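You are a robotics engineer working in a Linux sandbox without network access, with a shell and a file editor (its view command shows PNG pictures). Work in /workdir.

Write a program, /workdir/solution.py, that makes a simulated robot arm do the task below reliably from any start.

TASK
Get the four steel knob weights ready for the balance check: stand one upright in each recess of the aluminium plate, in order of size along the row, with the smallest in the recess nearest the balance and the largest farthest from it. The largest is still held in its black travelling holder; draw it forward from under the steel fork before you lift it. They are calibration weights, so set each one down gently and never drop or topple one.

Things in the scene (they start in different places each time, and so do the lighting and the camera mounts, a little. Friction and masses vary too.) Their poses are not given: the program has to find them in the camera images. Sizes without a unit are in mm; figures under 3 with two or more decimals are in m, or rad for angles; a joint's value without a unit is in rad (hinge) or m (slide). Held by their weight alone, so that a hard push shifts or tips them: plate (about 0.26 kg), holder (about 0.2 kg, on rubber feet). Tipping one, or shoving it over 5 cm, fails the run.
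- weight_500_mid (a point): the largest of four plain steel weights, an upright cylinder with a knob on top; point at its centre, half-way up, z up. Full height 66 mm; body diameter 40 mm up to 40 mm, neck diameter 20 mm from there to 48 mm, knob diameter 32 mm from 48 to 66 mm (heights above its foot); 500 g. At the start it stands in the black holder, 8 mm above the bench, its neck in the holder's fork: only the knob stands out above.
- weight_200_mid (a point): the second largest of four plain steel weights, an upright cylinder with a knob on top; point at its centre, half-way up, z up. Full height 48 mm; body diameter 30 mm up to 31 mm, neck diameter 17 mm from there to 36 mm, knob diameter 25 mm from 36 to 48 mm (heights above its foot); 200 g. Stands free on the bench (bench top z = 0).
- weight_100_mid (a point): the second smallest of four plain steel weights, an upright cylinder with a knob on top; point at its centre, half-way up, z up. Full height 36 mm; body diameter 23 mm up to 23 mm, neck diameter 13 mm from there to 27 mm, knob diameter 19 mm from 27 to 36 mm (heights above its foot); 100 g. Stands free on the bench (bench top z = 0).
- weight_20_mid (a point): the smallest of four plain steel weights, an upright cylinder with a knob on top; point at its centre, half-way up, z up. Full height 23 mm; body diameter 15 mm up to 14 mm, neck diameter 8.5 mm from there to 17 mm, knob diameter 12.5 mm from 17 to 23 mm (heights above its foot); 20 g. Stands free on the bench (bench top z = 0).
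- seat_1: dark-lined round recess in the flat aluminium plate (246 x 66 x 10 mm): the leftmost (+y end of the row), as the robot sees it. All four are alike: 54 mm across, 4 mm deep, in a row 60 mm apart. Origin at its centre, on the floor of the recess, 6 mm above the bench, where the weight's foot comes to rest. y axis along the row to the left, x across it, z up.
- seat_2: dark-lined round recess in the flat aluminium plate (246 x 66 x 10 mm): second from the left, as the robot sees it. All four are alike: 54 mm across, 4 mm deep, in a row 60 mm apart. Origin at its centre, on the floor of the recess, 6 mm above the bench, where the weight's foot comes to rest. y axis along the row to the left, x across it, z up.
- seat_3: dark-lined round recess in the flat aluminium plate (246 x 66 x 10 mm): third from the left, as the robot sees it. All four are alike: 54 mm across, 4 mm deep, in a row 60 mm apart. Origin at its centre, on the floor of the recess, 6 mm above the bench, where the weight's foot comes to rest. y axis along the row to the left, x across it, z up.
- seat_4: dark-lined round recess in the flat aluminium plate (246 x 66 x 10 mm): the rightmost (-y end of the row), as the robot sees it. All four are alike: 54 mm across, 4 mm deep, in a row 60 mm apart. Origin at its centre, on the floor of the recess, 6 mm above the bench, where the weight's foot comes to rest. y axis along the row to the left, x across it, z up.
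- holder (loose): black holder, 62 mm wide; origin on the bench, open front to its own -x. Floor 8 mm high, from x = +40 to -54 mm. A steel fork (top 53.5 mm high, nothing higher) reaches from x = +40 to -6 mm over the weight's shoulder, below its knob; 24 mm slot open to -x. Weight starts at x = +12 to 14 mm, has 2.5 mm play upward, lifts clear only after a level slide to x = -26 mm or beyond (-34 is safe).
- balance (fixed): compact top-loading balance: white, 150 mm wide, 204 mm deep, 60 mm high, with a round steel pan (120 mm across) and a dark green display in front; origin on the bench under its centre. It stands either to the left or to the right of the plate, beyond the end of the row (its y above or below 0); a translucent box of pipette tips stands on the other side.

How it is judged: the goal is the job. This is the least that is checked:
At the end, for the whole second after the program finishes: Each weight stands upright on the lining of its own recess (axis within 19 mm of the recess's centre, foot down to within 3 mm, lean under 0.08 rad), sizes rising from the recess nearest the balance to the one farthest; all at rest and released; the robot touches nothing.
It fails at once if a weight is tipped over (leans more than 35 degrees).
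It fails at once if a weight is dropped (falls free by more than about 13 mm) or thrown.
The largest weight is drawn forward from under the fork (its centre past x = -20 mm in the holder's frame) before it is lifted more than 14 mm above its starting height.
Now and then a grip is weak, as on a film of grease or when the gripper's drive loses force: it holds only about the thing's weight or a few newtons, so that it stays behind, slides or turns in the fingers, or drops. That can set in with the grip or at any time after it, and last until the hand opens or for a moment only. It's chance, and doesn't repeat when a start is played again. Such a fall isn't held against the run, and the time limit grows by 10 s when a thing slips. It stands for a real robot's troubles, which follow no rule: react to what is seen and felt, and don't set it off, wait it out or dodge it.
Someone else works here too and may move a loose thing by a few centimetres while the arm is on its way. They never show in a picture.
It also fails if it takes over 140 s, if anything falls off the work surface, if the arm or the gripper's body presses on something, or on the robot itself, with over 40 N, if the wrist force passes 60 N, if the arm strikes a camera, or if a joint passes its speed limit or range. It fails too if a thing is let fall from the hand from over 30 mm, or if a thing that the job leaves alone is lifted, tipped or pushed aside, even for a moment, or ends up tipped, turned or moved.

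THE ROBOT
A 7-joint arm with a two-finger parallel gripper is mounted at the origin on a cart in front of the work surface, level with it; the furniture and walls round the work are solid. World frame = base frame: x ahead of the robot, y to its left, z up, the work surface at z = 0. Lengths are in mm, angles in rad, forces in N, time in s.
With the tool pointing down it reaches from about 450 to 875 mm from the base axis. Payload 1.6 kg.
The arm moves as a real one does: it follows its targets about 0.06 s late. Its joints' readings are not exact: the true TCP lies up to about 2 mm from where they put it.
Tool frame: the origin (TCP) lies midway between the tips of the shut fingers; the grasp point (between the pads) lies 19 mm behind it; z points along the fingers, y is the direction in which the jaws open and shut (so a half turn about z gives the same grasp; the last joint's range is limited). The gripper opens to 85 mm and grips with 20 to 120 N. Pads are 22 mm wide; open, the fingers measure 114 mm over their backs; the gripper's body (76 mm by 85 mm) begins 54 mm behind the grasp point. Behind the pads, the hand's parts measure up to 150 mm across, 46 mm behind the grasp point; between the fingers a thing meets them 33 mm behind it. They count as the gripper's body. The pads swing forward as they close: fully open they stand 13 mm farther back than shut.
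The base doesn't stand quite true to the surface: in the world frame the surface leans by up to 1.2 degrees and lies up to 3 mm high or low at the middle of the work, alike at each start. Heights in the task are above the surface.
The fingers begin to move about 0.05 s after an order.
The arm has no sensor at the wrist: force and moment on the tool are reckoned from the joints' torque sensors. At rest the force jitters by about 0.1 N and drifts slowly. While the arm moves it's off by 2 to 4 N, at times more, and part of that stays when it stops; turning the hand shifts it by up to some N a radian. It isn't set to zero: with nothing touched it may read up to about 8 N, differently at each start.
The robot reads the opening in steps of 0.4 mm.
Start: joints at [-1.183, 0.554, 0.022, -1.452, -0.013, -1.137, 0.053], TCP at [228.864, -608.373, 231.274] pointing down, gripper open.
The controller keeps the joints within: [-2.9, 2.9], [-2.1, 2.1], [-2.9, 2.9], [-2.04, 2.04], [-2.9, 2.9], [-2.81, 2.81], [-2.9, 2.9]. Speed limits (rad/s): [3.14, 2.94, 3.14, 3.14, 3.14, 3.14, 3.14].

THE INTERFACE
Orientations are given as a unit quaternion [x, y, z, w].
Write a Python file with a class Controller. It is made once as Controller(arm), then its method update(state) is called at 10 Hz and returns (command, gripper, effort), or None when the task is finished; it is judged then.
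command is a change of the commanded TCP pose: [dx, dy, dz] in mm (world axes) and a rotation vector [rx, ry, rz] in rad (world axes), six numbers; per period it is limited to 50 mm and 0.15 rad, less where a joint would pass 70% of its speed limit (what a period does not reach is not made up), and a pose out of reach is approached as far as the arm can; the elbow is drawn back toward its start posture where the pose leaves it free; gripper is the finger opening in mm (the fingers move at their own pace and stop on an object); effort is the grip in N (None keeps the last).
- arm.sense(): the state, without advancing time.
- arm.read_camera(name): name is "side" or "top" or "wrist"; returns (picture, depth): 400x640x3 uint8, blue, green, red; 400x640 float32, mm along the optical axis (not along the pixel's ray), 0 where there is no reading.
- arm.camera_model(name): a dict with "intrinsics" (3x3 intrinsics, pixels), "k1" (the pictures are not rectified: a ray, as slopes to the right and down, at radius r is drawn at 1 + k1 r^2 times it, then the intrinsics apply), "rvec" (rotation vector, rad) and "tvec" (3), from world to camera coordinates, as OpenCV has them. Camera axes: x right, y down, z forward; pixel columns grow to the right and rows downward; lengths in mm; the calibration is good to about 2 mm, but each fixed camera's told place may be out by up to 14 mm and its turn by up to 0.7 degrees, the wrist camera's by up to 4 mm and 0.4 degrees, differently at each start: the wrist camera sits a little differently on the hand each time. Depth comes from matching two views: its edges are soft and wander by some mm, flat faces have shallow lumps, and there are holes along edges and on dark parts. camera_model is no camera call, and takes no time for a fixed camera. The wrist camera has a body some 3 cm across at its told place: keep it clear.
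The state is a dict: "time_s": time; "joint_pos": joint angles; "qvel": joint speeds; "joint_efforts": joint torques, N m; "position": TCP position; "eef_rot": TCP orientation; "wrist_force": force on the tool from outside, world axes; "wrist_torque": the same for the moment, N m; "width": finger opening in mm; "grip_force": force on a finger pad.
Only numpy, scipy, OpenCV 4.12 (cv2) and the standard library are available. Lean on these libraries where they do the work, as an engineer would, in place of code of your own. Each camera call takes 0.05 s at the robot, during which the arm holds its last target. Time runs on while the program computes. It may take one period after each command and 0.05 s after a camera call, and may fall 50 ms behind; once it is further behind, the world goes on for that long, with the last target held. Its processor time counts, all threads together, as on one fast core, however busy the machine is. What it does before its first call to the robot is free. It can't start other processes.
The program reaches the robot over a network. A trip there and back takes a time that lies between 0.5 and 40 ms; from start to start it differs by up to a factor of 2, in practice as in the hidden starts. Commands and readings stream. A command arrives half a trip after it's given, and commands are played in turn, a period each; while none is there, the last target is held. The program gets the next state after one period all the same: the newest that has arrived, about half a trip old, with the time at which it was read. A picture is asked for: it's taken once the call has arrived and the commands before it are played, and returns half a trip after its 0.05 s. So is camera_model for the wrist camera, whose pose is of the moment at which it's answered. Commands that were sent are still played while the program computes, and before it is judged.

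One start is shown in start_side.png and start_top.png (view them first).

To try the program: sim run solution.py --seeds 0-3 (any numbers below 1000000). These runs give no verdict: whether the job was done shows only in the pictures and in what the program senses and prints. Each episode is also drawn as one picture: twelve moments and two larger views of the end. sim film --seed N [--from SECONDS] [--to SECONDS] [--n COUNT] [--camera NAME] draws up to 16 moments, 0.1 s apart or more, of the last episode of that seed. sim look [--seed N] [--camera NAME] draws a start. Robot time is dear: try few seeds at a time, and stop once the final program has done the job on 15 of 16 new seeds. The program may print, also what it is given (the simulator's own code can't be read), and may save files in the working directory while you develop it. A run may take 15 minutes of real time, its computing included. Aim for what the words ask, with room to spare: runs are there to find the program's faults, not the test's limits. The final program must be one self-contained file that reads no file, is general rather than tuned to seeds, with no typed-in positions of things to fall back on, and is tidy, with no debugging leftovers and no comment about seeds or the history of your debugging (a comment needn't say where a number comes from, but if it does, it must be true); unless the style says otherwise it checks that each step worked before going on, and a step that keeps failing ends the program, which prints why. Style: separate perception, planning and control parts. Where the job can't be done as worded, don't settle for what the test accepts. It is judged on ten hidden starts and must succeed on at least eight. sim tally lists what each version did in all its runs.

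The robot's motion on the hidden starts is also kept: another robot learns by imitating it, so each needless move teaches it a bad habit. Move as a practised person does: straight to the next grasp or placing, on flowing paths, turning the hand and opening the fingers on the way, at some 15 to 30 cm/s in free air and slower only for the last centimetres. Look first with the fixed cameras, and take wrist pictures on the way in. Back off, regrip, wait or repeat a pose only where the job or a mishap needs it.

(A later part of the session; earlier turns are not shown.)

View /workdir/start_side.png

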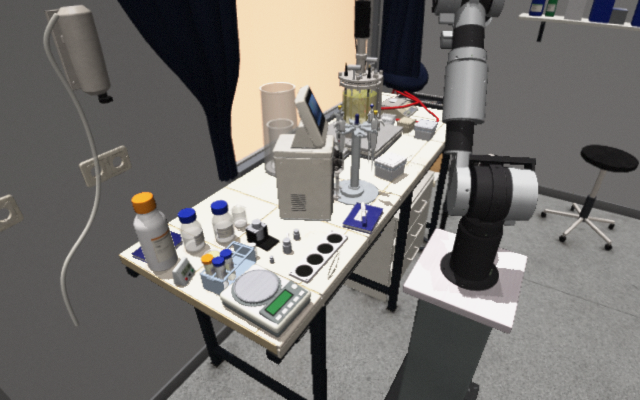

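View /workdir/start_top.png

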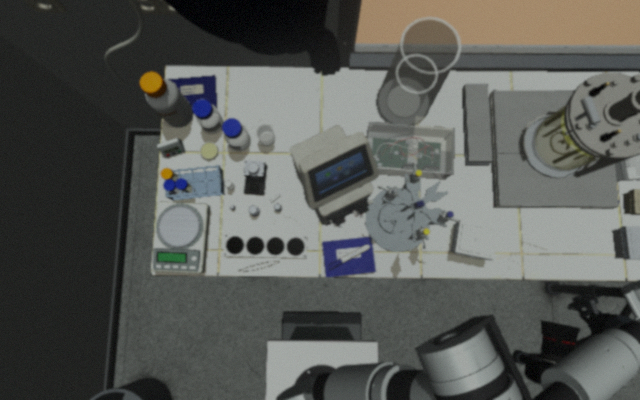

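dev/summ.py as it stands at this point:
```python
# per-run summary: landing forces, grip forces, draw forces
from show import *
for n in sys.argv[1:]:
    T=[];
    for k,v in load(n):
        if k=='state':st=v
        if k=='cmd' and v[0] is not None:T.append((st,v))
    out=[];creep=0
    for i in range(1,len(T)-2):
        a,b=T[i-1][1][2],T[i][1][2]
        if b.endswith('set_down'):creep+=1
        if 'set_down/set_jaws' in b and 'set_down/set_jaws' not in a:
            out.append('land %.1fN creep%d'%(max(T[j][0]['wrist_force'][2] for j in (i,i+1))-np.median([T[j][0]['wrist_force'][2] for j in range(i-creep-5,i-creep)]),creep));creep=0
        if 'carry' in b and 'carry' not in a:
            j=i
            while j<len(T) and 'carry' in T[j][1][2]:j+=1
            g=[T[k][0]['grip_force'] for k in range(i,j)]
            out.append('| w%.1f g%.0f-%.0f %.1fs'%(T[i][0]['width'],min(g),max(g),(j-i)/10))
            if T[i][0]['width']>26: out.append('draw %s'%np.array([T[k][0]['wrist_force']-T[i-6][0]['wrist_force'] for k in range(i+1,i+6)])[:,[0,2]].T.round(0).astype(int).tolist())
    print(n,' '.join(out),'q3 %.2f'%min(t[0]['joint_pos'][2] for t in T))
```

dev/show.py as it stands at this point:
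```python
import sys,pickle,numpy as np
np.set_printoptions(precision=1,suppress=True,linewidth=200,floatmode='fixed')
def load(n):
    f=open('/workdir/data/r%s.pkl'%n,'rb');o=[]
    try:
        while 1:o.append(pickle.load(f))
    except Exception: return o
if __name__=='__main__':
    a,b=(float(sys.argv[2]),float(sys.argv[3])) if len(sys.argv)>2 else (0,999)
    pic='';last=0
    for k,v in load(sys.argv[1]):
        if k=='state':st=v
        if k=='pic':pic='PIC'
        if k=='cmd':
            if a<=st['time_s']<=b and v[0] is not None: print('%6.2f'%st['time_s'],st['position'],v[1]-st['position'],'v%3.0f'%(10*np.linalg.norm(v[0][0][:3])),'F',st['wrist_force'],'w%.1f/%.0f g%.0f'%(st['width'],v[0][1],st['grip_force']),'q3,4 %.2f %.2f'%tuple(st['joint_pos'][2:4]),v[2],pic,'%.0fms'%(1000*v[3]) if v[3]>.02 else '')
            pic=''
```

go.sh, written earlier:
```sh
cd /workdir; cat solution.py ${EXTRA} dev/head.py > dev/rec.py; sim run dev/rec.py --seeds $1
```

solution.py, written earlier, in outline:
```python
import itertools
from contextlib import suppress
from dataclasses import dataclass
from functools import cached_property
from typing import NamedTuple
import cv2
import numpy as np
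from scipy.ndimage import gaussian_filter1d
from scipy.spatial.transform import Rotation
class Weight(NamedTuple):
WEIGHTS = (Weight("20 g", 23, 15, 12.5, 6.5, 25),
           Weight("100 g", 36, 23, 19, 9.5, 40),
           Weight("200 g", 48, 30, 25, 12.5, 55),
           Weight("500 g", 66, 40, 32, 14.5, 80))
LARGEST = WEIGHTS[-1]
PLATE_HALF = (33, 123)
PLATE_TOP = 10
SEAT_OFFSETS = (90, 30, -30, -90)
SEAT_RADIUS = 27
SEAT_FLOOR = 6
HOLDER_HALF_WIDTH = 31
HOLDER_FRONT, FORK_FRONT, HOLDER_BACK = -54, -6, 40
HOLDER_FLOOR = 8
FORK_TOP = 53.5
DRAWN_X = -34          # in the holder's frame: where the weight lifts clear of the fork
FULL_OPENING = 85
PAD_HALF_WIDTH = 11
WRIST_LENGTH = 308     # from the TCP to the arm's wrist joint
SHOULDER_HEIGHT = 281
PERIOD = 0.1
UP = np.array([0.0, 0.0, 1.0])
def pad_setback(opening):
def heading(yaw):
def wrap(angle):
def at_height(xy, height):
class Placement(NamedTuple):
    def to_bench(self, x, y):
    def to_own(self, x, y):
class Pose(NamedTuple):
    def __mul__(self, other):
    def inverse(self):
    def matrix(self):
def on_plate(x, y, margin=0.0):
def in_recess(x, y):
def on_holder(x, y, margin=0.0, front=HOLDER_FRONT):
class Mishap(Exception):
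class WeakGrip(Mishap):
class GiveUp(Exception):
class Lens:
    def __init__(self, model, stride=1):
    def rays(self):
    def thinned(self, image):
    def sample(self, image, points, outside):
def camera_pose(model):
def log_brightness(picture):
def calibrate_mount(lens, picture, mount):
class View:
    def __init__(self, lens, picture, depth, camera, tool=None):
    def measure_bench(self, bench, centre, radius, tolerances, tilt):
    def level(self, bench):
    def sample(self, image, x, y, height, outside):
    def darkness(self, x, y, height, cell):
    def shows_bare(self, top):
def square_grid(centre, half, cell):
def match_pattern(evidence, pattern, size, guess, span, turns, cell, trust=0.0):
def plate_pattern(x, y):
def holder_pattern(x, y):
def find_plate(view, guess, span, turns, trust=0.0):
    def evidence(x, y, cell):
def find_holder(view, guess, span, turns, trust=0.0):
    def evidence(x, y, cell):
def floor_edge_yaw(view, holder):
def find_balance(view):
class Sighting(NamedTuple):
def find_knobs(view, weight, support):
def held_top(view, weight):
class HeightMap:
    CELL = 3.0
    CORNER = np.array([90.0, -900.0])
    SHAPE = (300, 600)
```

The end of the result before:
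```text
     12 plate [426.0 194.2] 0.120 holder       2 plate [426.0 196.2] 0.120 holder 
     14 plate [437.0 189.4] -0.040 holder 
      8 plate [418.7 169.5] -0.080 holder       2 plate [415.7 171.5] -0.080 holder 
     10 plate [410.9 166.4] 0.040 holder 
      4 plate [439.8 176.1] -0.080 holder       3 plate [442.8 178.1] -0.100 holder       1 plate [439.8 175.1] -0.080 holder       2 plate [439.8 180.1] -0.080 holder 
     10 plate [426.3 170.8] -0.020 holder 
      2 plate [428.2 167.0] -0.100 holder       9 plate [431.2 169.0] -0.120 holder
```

```bash
cd /workdir; cat > dev/batch.sh <<'E'
cd /workdir; bash dev/go.sh $1 > dev/last.txt; grep -v 'drawn,\|printed:' dev/last.txt | sed 's/peaks (.*limit): //'; cd dev; python3 summ.py $(grep -o 'data/r[0-9]*\.pkl' last.txt | tr -dc '0-9\n')
E
bash dev/batch.sh 1,5,7-12
```

```text
seed 1: ran (28.07 s, 0.12 s of it while the program computed)
  {'wrist_N': 7.47, 'joint_speed': 0.32}
    /workdir/data/r2110.pkl
seed 5: ran (27.72 s, 0.08 s of it while the program computed)
  {'wrist_N': 8.72, 'joint_speed': 0.21}
    /workdir/data/r2114.pkl
seed 7: ran (28.55 s, 0.07 s of it while the program computed)
  {'wrist_N': 9.42, 'joint_speed': 0.37}
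    /workdir/data/r2111.pkl
seed 8: ran (19.25 s, 0.07 s of it while the program computed)
  {'wrist_N': 3.09, 'joint_speed': 0.27}; upsets: ['weight_20 was moved 16 mm at 4.5 s']
    /workdir/data/r2112.pkl
    10.3 s: the 20 g weight is not where it was
    11.9 s: the 20 g weight is not where it was
    13.6 s: the 20 g weight is not where it was
    15.2 s: the 20 g weight is not where it was
    16.9 s: the 20 g weight is not where it was
    Stopped: after 5 attempts, the 20 g weight is not where it was
seed 9: ran (30.73 s, 0.1 s of it while the program computed)
  {'wrist_N': 6.05, 'joint_speed': 0.28}; upsets: ['weight_20 was moved 22 mm at 4.7 s']
    /workdir/data/r2142.pkl
    16.4 s: the grip on the 20 g weight has gone weak
seed 10: ran (28.33 s, 0.07 s of it while the program computed)
  {'wrist_N': 7.73, 'joint_speed': 0.25}
    /workdir/data/r2145.pkl
seed 11: ran (28.63 s, 0.08 s of it while the program computed)
  {'wrist_N': 8.71, 'joint_speed': 0.24}
    /workdir/data/r2148.pkl
seed 12: ran (28.9 s, 0.07 s of it while the program computed)
  {'wrist_N': 8.37, 'joint_speed': 0.4}
    /workdir/data/r2166.pkl
8 run
2110 | w22.4 g54-54 1.2s land 2.3N creep5 | w10.3 g24-24 1.6s land -0.7N creep4 | w16.4 g39-39 1.3s land 1.6N creep4 | w28.8 g79-79 2.4s draw [[1, 1, 1, 1, 0], [-6, -6, -5, -6, -6]] land 4.9N creep9 q3 -0.27
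2114 | w10.3 g24-25 1.2s land 0.8N creep5 | w22.4 g54-54 1.5s land 1.4N creep7 | w16.4 g39-39 1.3s land 2.0N creep4 | w28.8 g79-79 2.4s draw [[0, 1, -1, 0, 0], [-4, -4, -5, -5, -6]] land 4.8N creep8 q3 -0.23
2111 | w16.7 g39-39 1.3s land 0.1N creep6 | w22.4 g54-54 1.4s land 2.2N creep5 | w10.3 g24-24 1.7s land 0.3N creep4 | w28.8 g79-79 2.4s draw [[1, 2, -1, -1, -1], [-5, -3, -4, -4, -5]] land 4.1N creep7 q3 -0.24
2112 | w16.4 g39-39 1.2s land 0.9N creep5 q3 -0.18
2142 | w22.4 g54-54 1.2s land 2.2N creep5 | w16.4 g39-39 1.0s land -0.3N creep6 | w10.3 g25-25 0.1s land 0.6N creep8 | w10.3 g24-25 1.8s land -0.0N creep7 | w28.8 g79-79 2.4s draw [[1, 2, -1, 1, 1], [-5, -3, -5, -4, -6]] land 4.7N creep7 q3 -0.27
2145 | w10.3 g24-24 1.1s land 1.5N creep5 | w22.4 g54-54 1.6s land 2.1N creep6 | w16.4 g39-39 1.2s land 1.0N creep4 | w28.8 g79-79 2.5s draw [[1, 1, 0, 0, 0], [-2, -2, -5, -5, -5]] land 4.0N creep9 q3 -0.37
2148 | w10.3 g24-24 1.5s land -0.2N creep6 | w22.4 g54-54 1.4s land 1.1N creep4 | w16.7 g25-39 1.5s land 1.2N creep5 | w28.8 g79-80 2.5s draw [[1, 1, -1, 1, 0], [-5, -3, -6, -6, -5]] land 4.7N creep6 q3 -0.20
2166 | w10.3 g24-24 1.5s land 2.7N creep5 | w22.4 g54-54 1.4s land 3.0N creep5 | w16.4 g39-39 1.6s land 0.5N creep4 | w28.8 g79-80 2.4s draw [[1, 2, -1, 0, 0], [-5, -2, -6, -6, -5]] land 5.4N creep7 q3 -0.21
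```

```bash
cd /workdir/dev; python3 replay.py 2112 0 1 3 4 | head -14; python3 show.py 2142 15.9 19.2
```

View /workdir/pics/a.png

```text
mount [0.3 0.8 2.6]
[422.7 193.0] [649.7 193.0] [90, 30, -30, -90]
0 3.7 [485.3 191.2 242.1] z0 4.1 plate [420.7 198.0] 0.080 holder [648.7 200.0] -0.067 None
       20 g[540.2 267.4   0.0]0.5 100 g[524.7 207.4   0.0]1.4 200 g[522.6 131.7   0.0]2.5 500 g[660.0 199.2   8.0]1.4 | lost []
1 5.0 [525.0 208.6  63.5] z0 4.5 plate [420.7 198.0] 0.080 holder [648.7 200.0] -0.067 None
       20 g[550.2 282.3   0.0]1.0 100 g[525.5 207.7   0.0]1.0 | lost []
2 7.3 [420.5 228.7  43.1] z0 4.5 plate [420.7 198.0] 0.080 holder [648.7 200.0] -0.067 ('100 g', 8.629499435424805)
        | lost []
3 10.3 [549.2 283.5  50.7] z0 3.7 plate [420.7 198.0] 0.080 holder [648.7 200.0] -0.067 None
        | lost []
4 11.2 [550.9 284.1 108.7] z0 4.2 plate [420.7 198.0] 0.080 holder [648.7 200.0] -0.067 None
       200 g[525.7 132.4   0.0]1.6 | lost []
5 11.9 [549.6 282.3  47.8] z0 4.1 plate [420.7 198.0] 0.080 holder [648.7 200.0] -0.067 None
        | lost []
 15.95 [507.3 269.3  11.8] [ 0.0  0.5 -0.7] v  0 F [-5.1  0.8 -2.8] w30.6/0 g0 q3,4 -0.13 -1.66 transfer/grasp/set_jaws/hold  
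 16.05 [507.5 269.4  11.4] [-0.2  0.4 -0.3] v  0 F [-5.5  0.1 -2.2] w28.1/0 g0 q3,4 -0.13 -1.66 transfer/grasp/set_jaws/hold  
 16.15 [507.5 269.3  11.3] [-0.1  0.5 -0.2] v  0 F [-5.7  0.3 -2.5] w13.5/0 g0 q3,4 -0.13 -1.66 transfer/grasp/set_jaws/hold  
 16.25 [507.6 269.3  11.4] [-0.2  0.5 -0.3] v  0 F [-6.6  1.0  2.8] w10.3/0 g25 q3,4 -0.13 -1.66 transfer/grasp/set_jaws/hold  
 16.35 [507.6 269.3  11.3] [-0.2  0.5  2.6] v 28 F [-6.6  0.7  2.5] w10.3/0 g25 q3,4 -0.13 -1.66 transfer/carry/follow  91ms
 16.45 [507.4 269.4  11.4] [-0.0  0.5  2.5] v  0 F [-5.5  1.1 -3.1] w11.7/0 g6 q3,4 -0.13 -1.66 transfer/set_down_here/hold  
 16.55 [507.4 269.4  13.7] [-0.0  0.5  0.2] v  0 F [-5.5 -0.9 -3.2] w12.1/0 g1 q3,4 -0.13 -1.66 transfer/set_down_here/hold  
 16.65 [507.7 269.6  14.4] [-0.3  0.3 -0.9] v  3 F [-5.3 -0.4 -4.1] w12.1/0 g1 q3,4 -0.13 -1.66 transfer/set_down_here/set_down PIC 123ms
 16.82 [507.6 269.5  14.4] [-0.3  0.3 -1.1] v  3 F [-5.5 -0.4 -3.7] w12.1/0 g2 q3,4 -0.13 -1.66 transfer/set_down_here/set_down  
 16.93 [507.7 269.5  14.3] [-0.3  0.3 -1.3] v  3 F [-5.4 -0.4 -3.5] w12.1/0 g2 q3,4 -0.13 -1.66 transfer/set_down_here/set_down  
 17.02 [507.6 269.5  14.2] [-0.3  0.3 -1.5] v  3 F [-5.3 -0.8 -3.5] w12.1/0 g2 q3,4 -0.13 -1.66 transfer/set_down_here/set_down  
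 17.12 [507.5 269.4  14.0] [-0.1  0.4 -1.6] v  3 F [-5.0 -0.7 -3.4] w12.1/0 g2 q3,4 -0.13 -1.66 transfer/set_down_here/set_down  
 17.23 [507.5 269.4  13.5] [-0.1  0.5 -1.4] v  3 F [-5.3 -0.4 -3.6] w12.1/0 g2 q3,4 -0.13 -1.66 transfer/set_down_here/set_down  
 17.32 [507.5 269.4  13.0] [-0.1  0.5 -1.2] v  3 F [-5.2 -0.5 -3.5] w12.1/0 g2 q3,4 -0.13 -1.66 transfer/set_down_here/set_down  
 17.43 [507.4 269.3  12.5] [-0.1  0.5 -0.5] v  2 F [-4.9 -0.0 -2.5] w12.1/30 g1 q3,4 -0.12 -1.66 transfer/set_down_here/set_down  
 17.52 [507.4 269.3  12.2] [-0.0  0.5 -0.2] v  0 F [-5.0  0.1 -2.1] w14.6/30 g0 q3,4 -0.12 -1.66 transfer/set_down_here/set_down/set_jaws/hold  
 17.62 [507.3 269.3  12.1] [-0.0  0.5 -1.0] v  8 F [-5.0  0.2 -1.9] w29.2/30 g0 q3,4 -0.12 -1.66 transfer/follow  
 17.73 [507.4 269.3  12.0] [-0.0  0.5 -1.7] v  8 F [-5.0  0.4 -1.7] w30.6/30 g0 q3,4 -0.12 -1.66 transfer/follow  
 17.82 [507.5 269.4  11.5] [-0.1  0.4 -1.1] v  0 F [-5.7  0.7 -1.6] w30.6/0 g0 q3,4 -0.12 -1.66 transfer/grasp/set_jaws/hold  
 17.93 [507.4 269.3  10.8] [-0.1  0.5 -0.4] v  0 F [-5.7  0.5 -2.2] w28.1/0 g0 q3,4 -0.12 -1.66 transfer/grasp/set_jaws/hold  
 18.02 [507.4 269.3  10.7] [-0.0  0.5 -0.3] v  0 F [-5.5  0.8 -1.6] w13.5/0 g0 q3,4 -0.12 -1.66 transfer/grasp/set_jaws/hold  
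 18.12 [507.4 269.3  10.7] [-0.1  0.5 -0.3] v  0 F [-5.6  0.9  1.6] w10.3/0 g24 q3,4 -0.12 -1.66 transfer/grasp/set_jaws/hold  
 18.23 [507.5 269.3  10.7] [-0.1  0.5  2.5] v 28 F [-6.2  0.9  2.7] w10.3/0 g25 q3,4 -0.12 -1.66 transfer/carry/follow  86ms
 18.32 [507.5 269.3  10.8] [-0.1  0.5 10.8] v 84 F [-5.2  0.6 -2.7] w10.3/0 g24 q3,4 -0.12 -1.66 transfer/carry/follow  
 18.43 [506.7 268.9  13.7] [ 0.3 -0.9 15.2] v 76 F [-5.2  0.3 -3.9] w10.3/0 g24 q3,4 -0.12 -1.66 transfer/carry/follow  
 18.52 [506.5 268.5  22.4] [-0.9 -6.5  9.2] v 68 F [-4.9  0.2 -3.2] w10.3/0 g24 q3,4 -0.12 -1.66 transfer/carry/follow  
 18.62 [507.1 267.9  30.6] [ -3.7 -18.0   1.4] v123 F [-4.6  2.0 -3.8] w10.3/0 g24 q3,4 -0.12 -1.66 transfer/carry/follow  
 18.73 [504.9 260.5  32.9] [ -2.8 -26.7  -0.6] v162 F [-5.3  2.5 -2.4] w10.3/0 g24 q3,4 -0.12 -1.68 transfer/carry/follow  
 18.82 [502.4 246.0  32.4] [ -0.5 -28.7   0.1] v164 F [-5.2  0.7 -3.7] w10.3/0 g24 q3,4 -0.13 -1.70 transfer/carry/follow  
 18.93 [501.5 228.4  32.6] [  0.7 -27.4   0.2] v164 F [-6.2  1.5 -2.6] w10.3/0 g24 q3,4 -0.14 -1.73 transfer/carry/follow  
 19.02 [502.3 211.3  33.2] [  0.3 -26.8  -0.2] v164 F [-5.1 -0.0 -2.8] w10.3/0 g24 q3,4 -0.15 -1.75 transfer/carry/follow  
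 19.12 [502.8 195.1  33.5] [ -0.5 -27.0  -0.1] v164 F [-4.4  1.3 -3.4] w10.3/0 g24 q3,4 -0.16 -1.77 transfer/carry/follow
```

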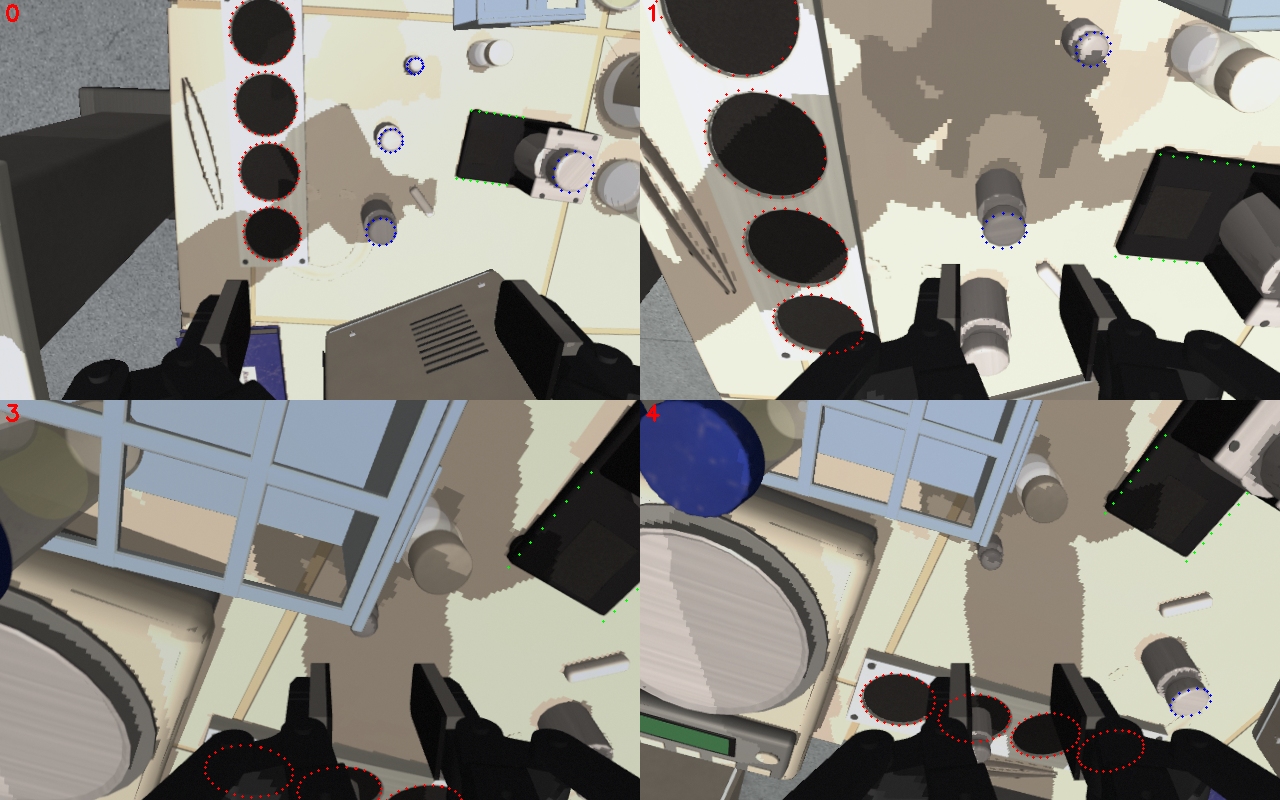

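```bash
cd /workdir/dev; cat > hand.py <<'E'
import sys;sys.path.insert(0,'..')
from show import *
import solution as S,cv2
rec=load(2110)
models=[v for k,v in rec if k=='model'];idx=[i for i,(k,v) in enumerate(rec) if k=='pic']
tool=S.Robot.measured(rec[0][1]);m=tool.inverse()*S.camera_pose(models[1]);L=S.Lens(models[1]);m=S.calibrate_mount(L,rec[idx[0]][1][0],m)
o=[]
for i in (idx[2],idx[3],idx[5],idx[9]):
    w=rec[i-1][1]['width'];d=rec[i][1][1];P=cv2.transform(L.rays*d[...,None],m.matrix())
    k=(d>0)&(P[...,2]<3)&(abs(P[...,0])<45)&(cv2.morphologyEx(d,cv2.MORPH_GRADIENT,np.ones((3,3)))<4);P=P[k]
    im=np.zeros((400,800,3),np.uint8);c=cv2.applyColorMap(np.clip((P[:,0]+15)*6,0,255).astype(np.uint8)[:,None],cv2.COLORMAP_JET)[:,0]
    im[np.clip((P[:,2]*4+380).astype(int),0,399),np.clip((P[:,1]*4+400).astype(int),0,799)]=c
    for x,y,z in S.hand_outline(w): cv2.circle(im,(int(y*4+400),int(z*4+380)),4,(255,255,255))
    print(w,[(z,np.percentile(P[abs(P[:,2]+z)<3,0],98).round(1)) for z in (20,30,40,50,60) if (abs(P[:,2]+z)<3).any()])
    o.append(im)
cv2.imwrite('../pics/a.png',np.vstack([np.hstack(o[:2]),np.hstack(o[2:])]))
E
python3 hand.py
```

View /workdir/pics/a.png

```text
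85.08399999999999 [(20, np.float32(11.1)), (30, np.float32(11.2)), (40, np.float32(11.4)), (50, np.float32(11.4)), (60, np.float32(13.7))]
43.07599999999999 [(20, np.float32(11.2)), (30, np.float32(11.2)), (40, np.float32(11.7)), (50, np.float32(13.4)), (60, np.float32(12.7))]
30.615999999999996 [(20, np.float32(11.4)), (30, np.float32(11.2)), (40, np.float32(12.5)), (50, np.float32(13.6)), (60, np.float32(12.7))]
49.839999999999996 [(20, np.float32(11.2)), (30, np.float32(11.3)), (40, np.float32(11.5)), (50, np.float32(13.4)), (60, np.float32(12.5))]
```

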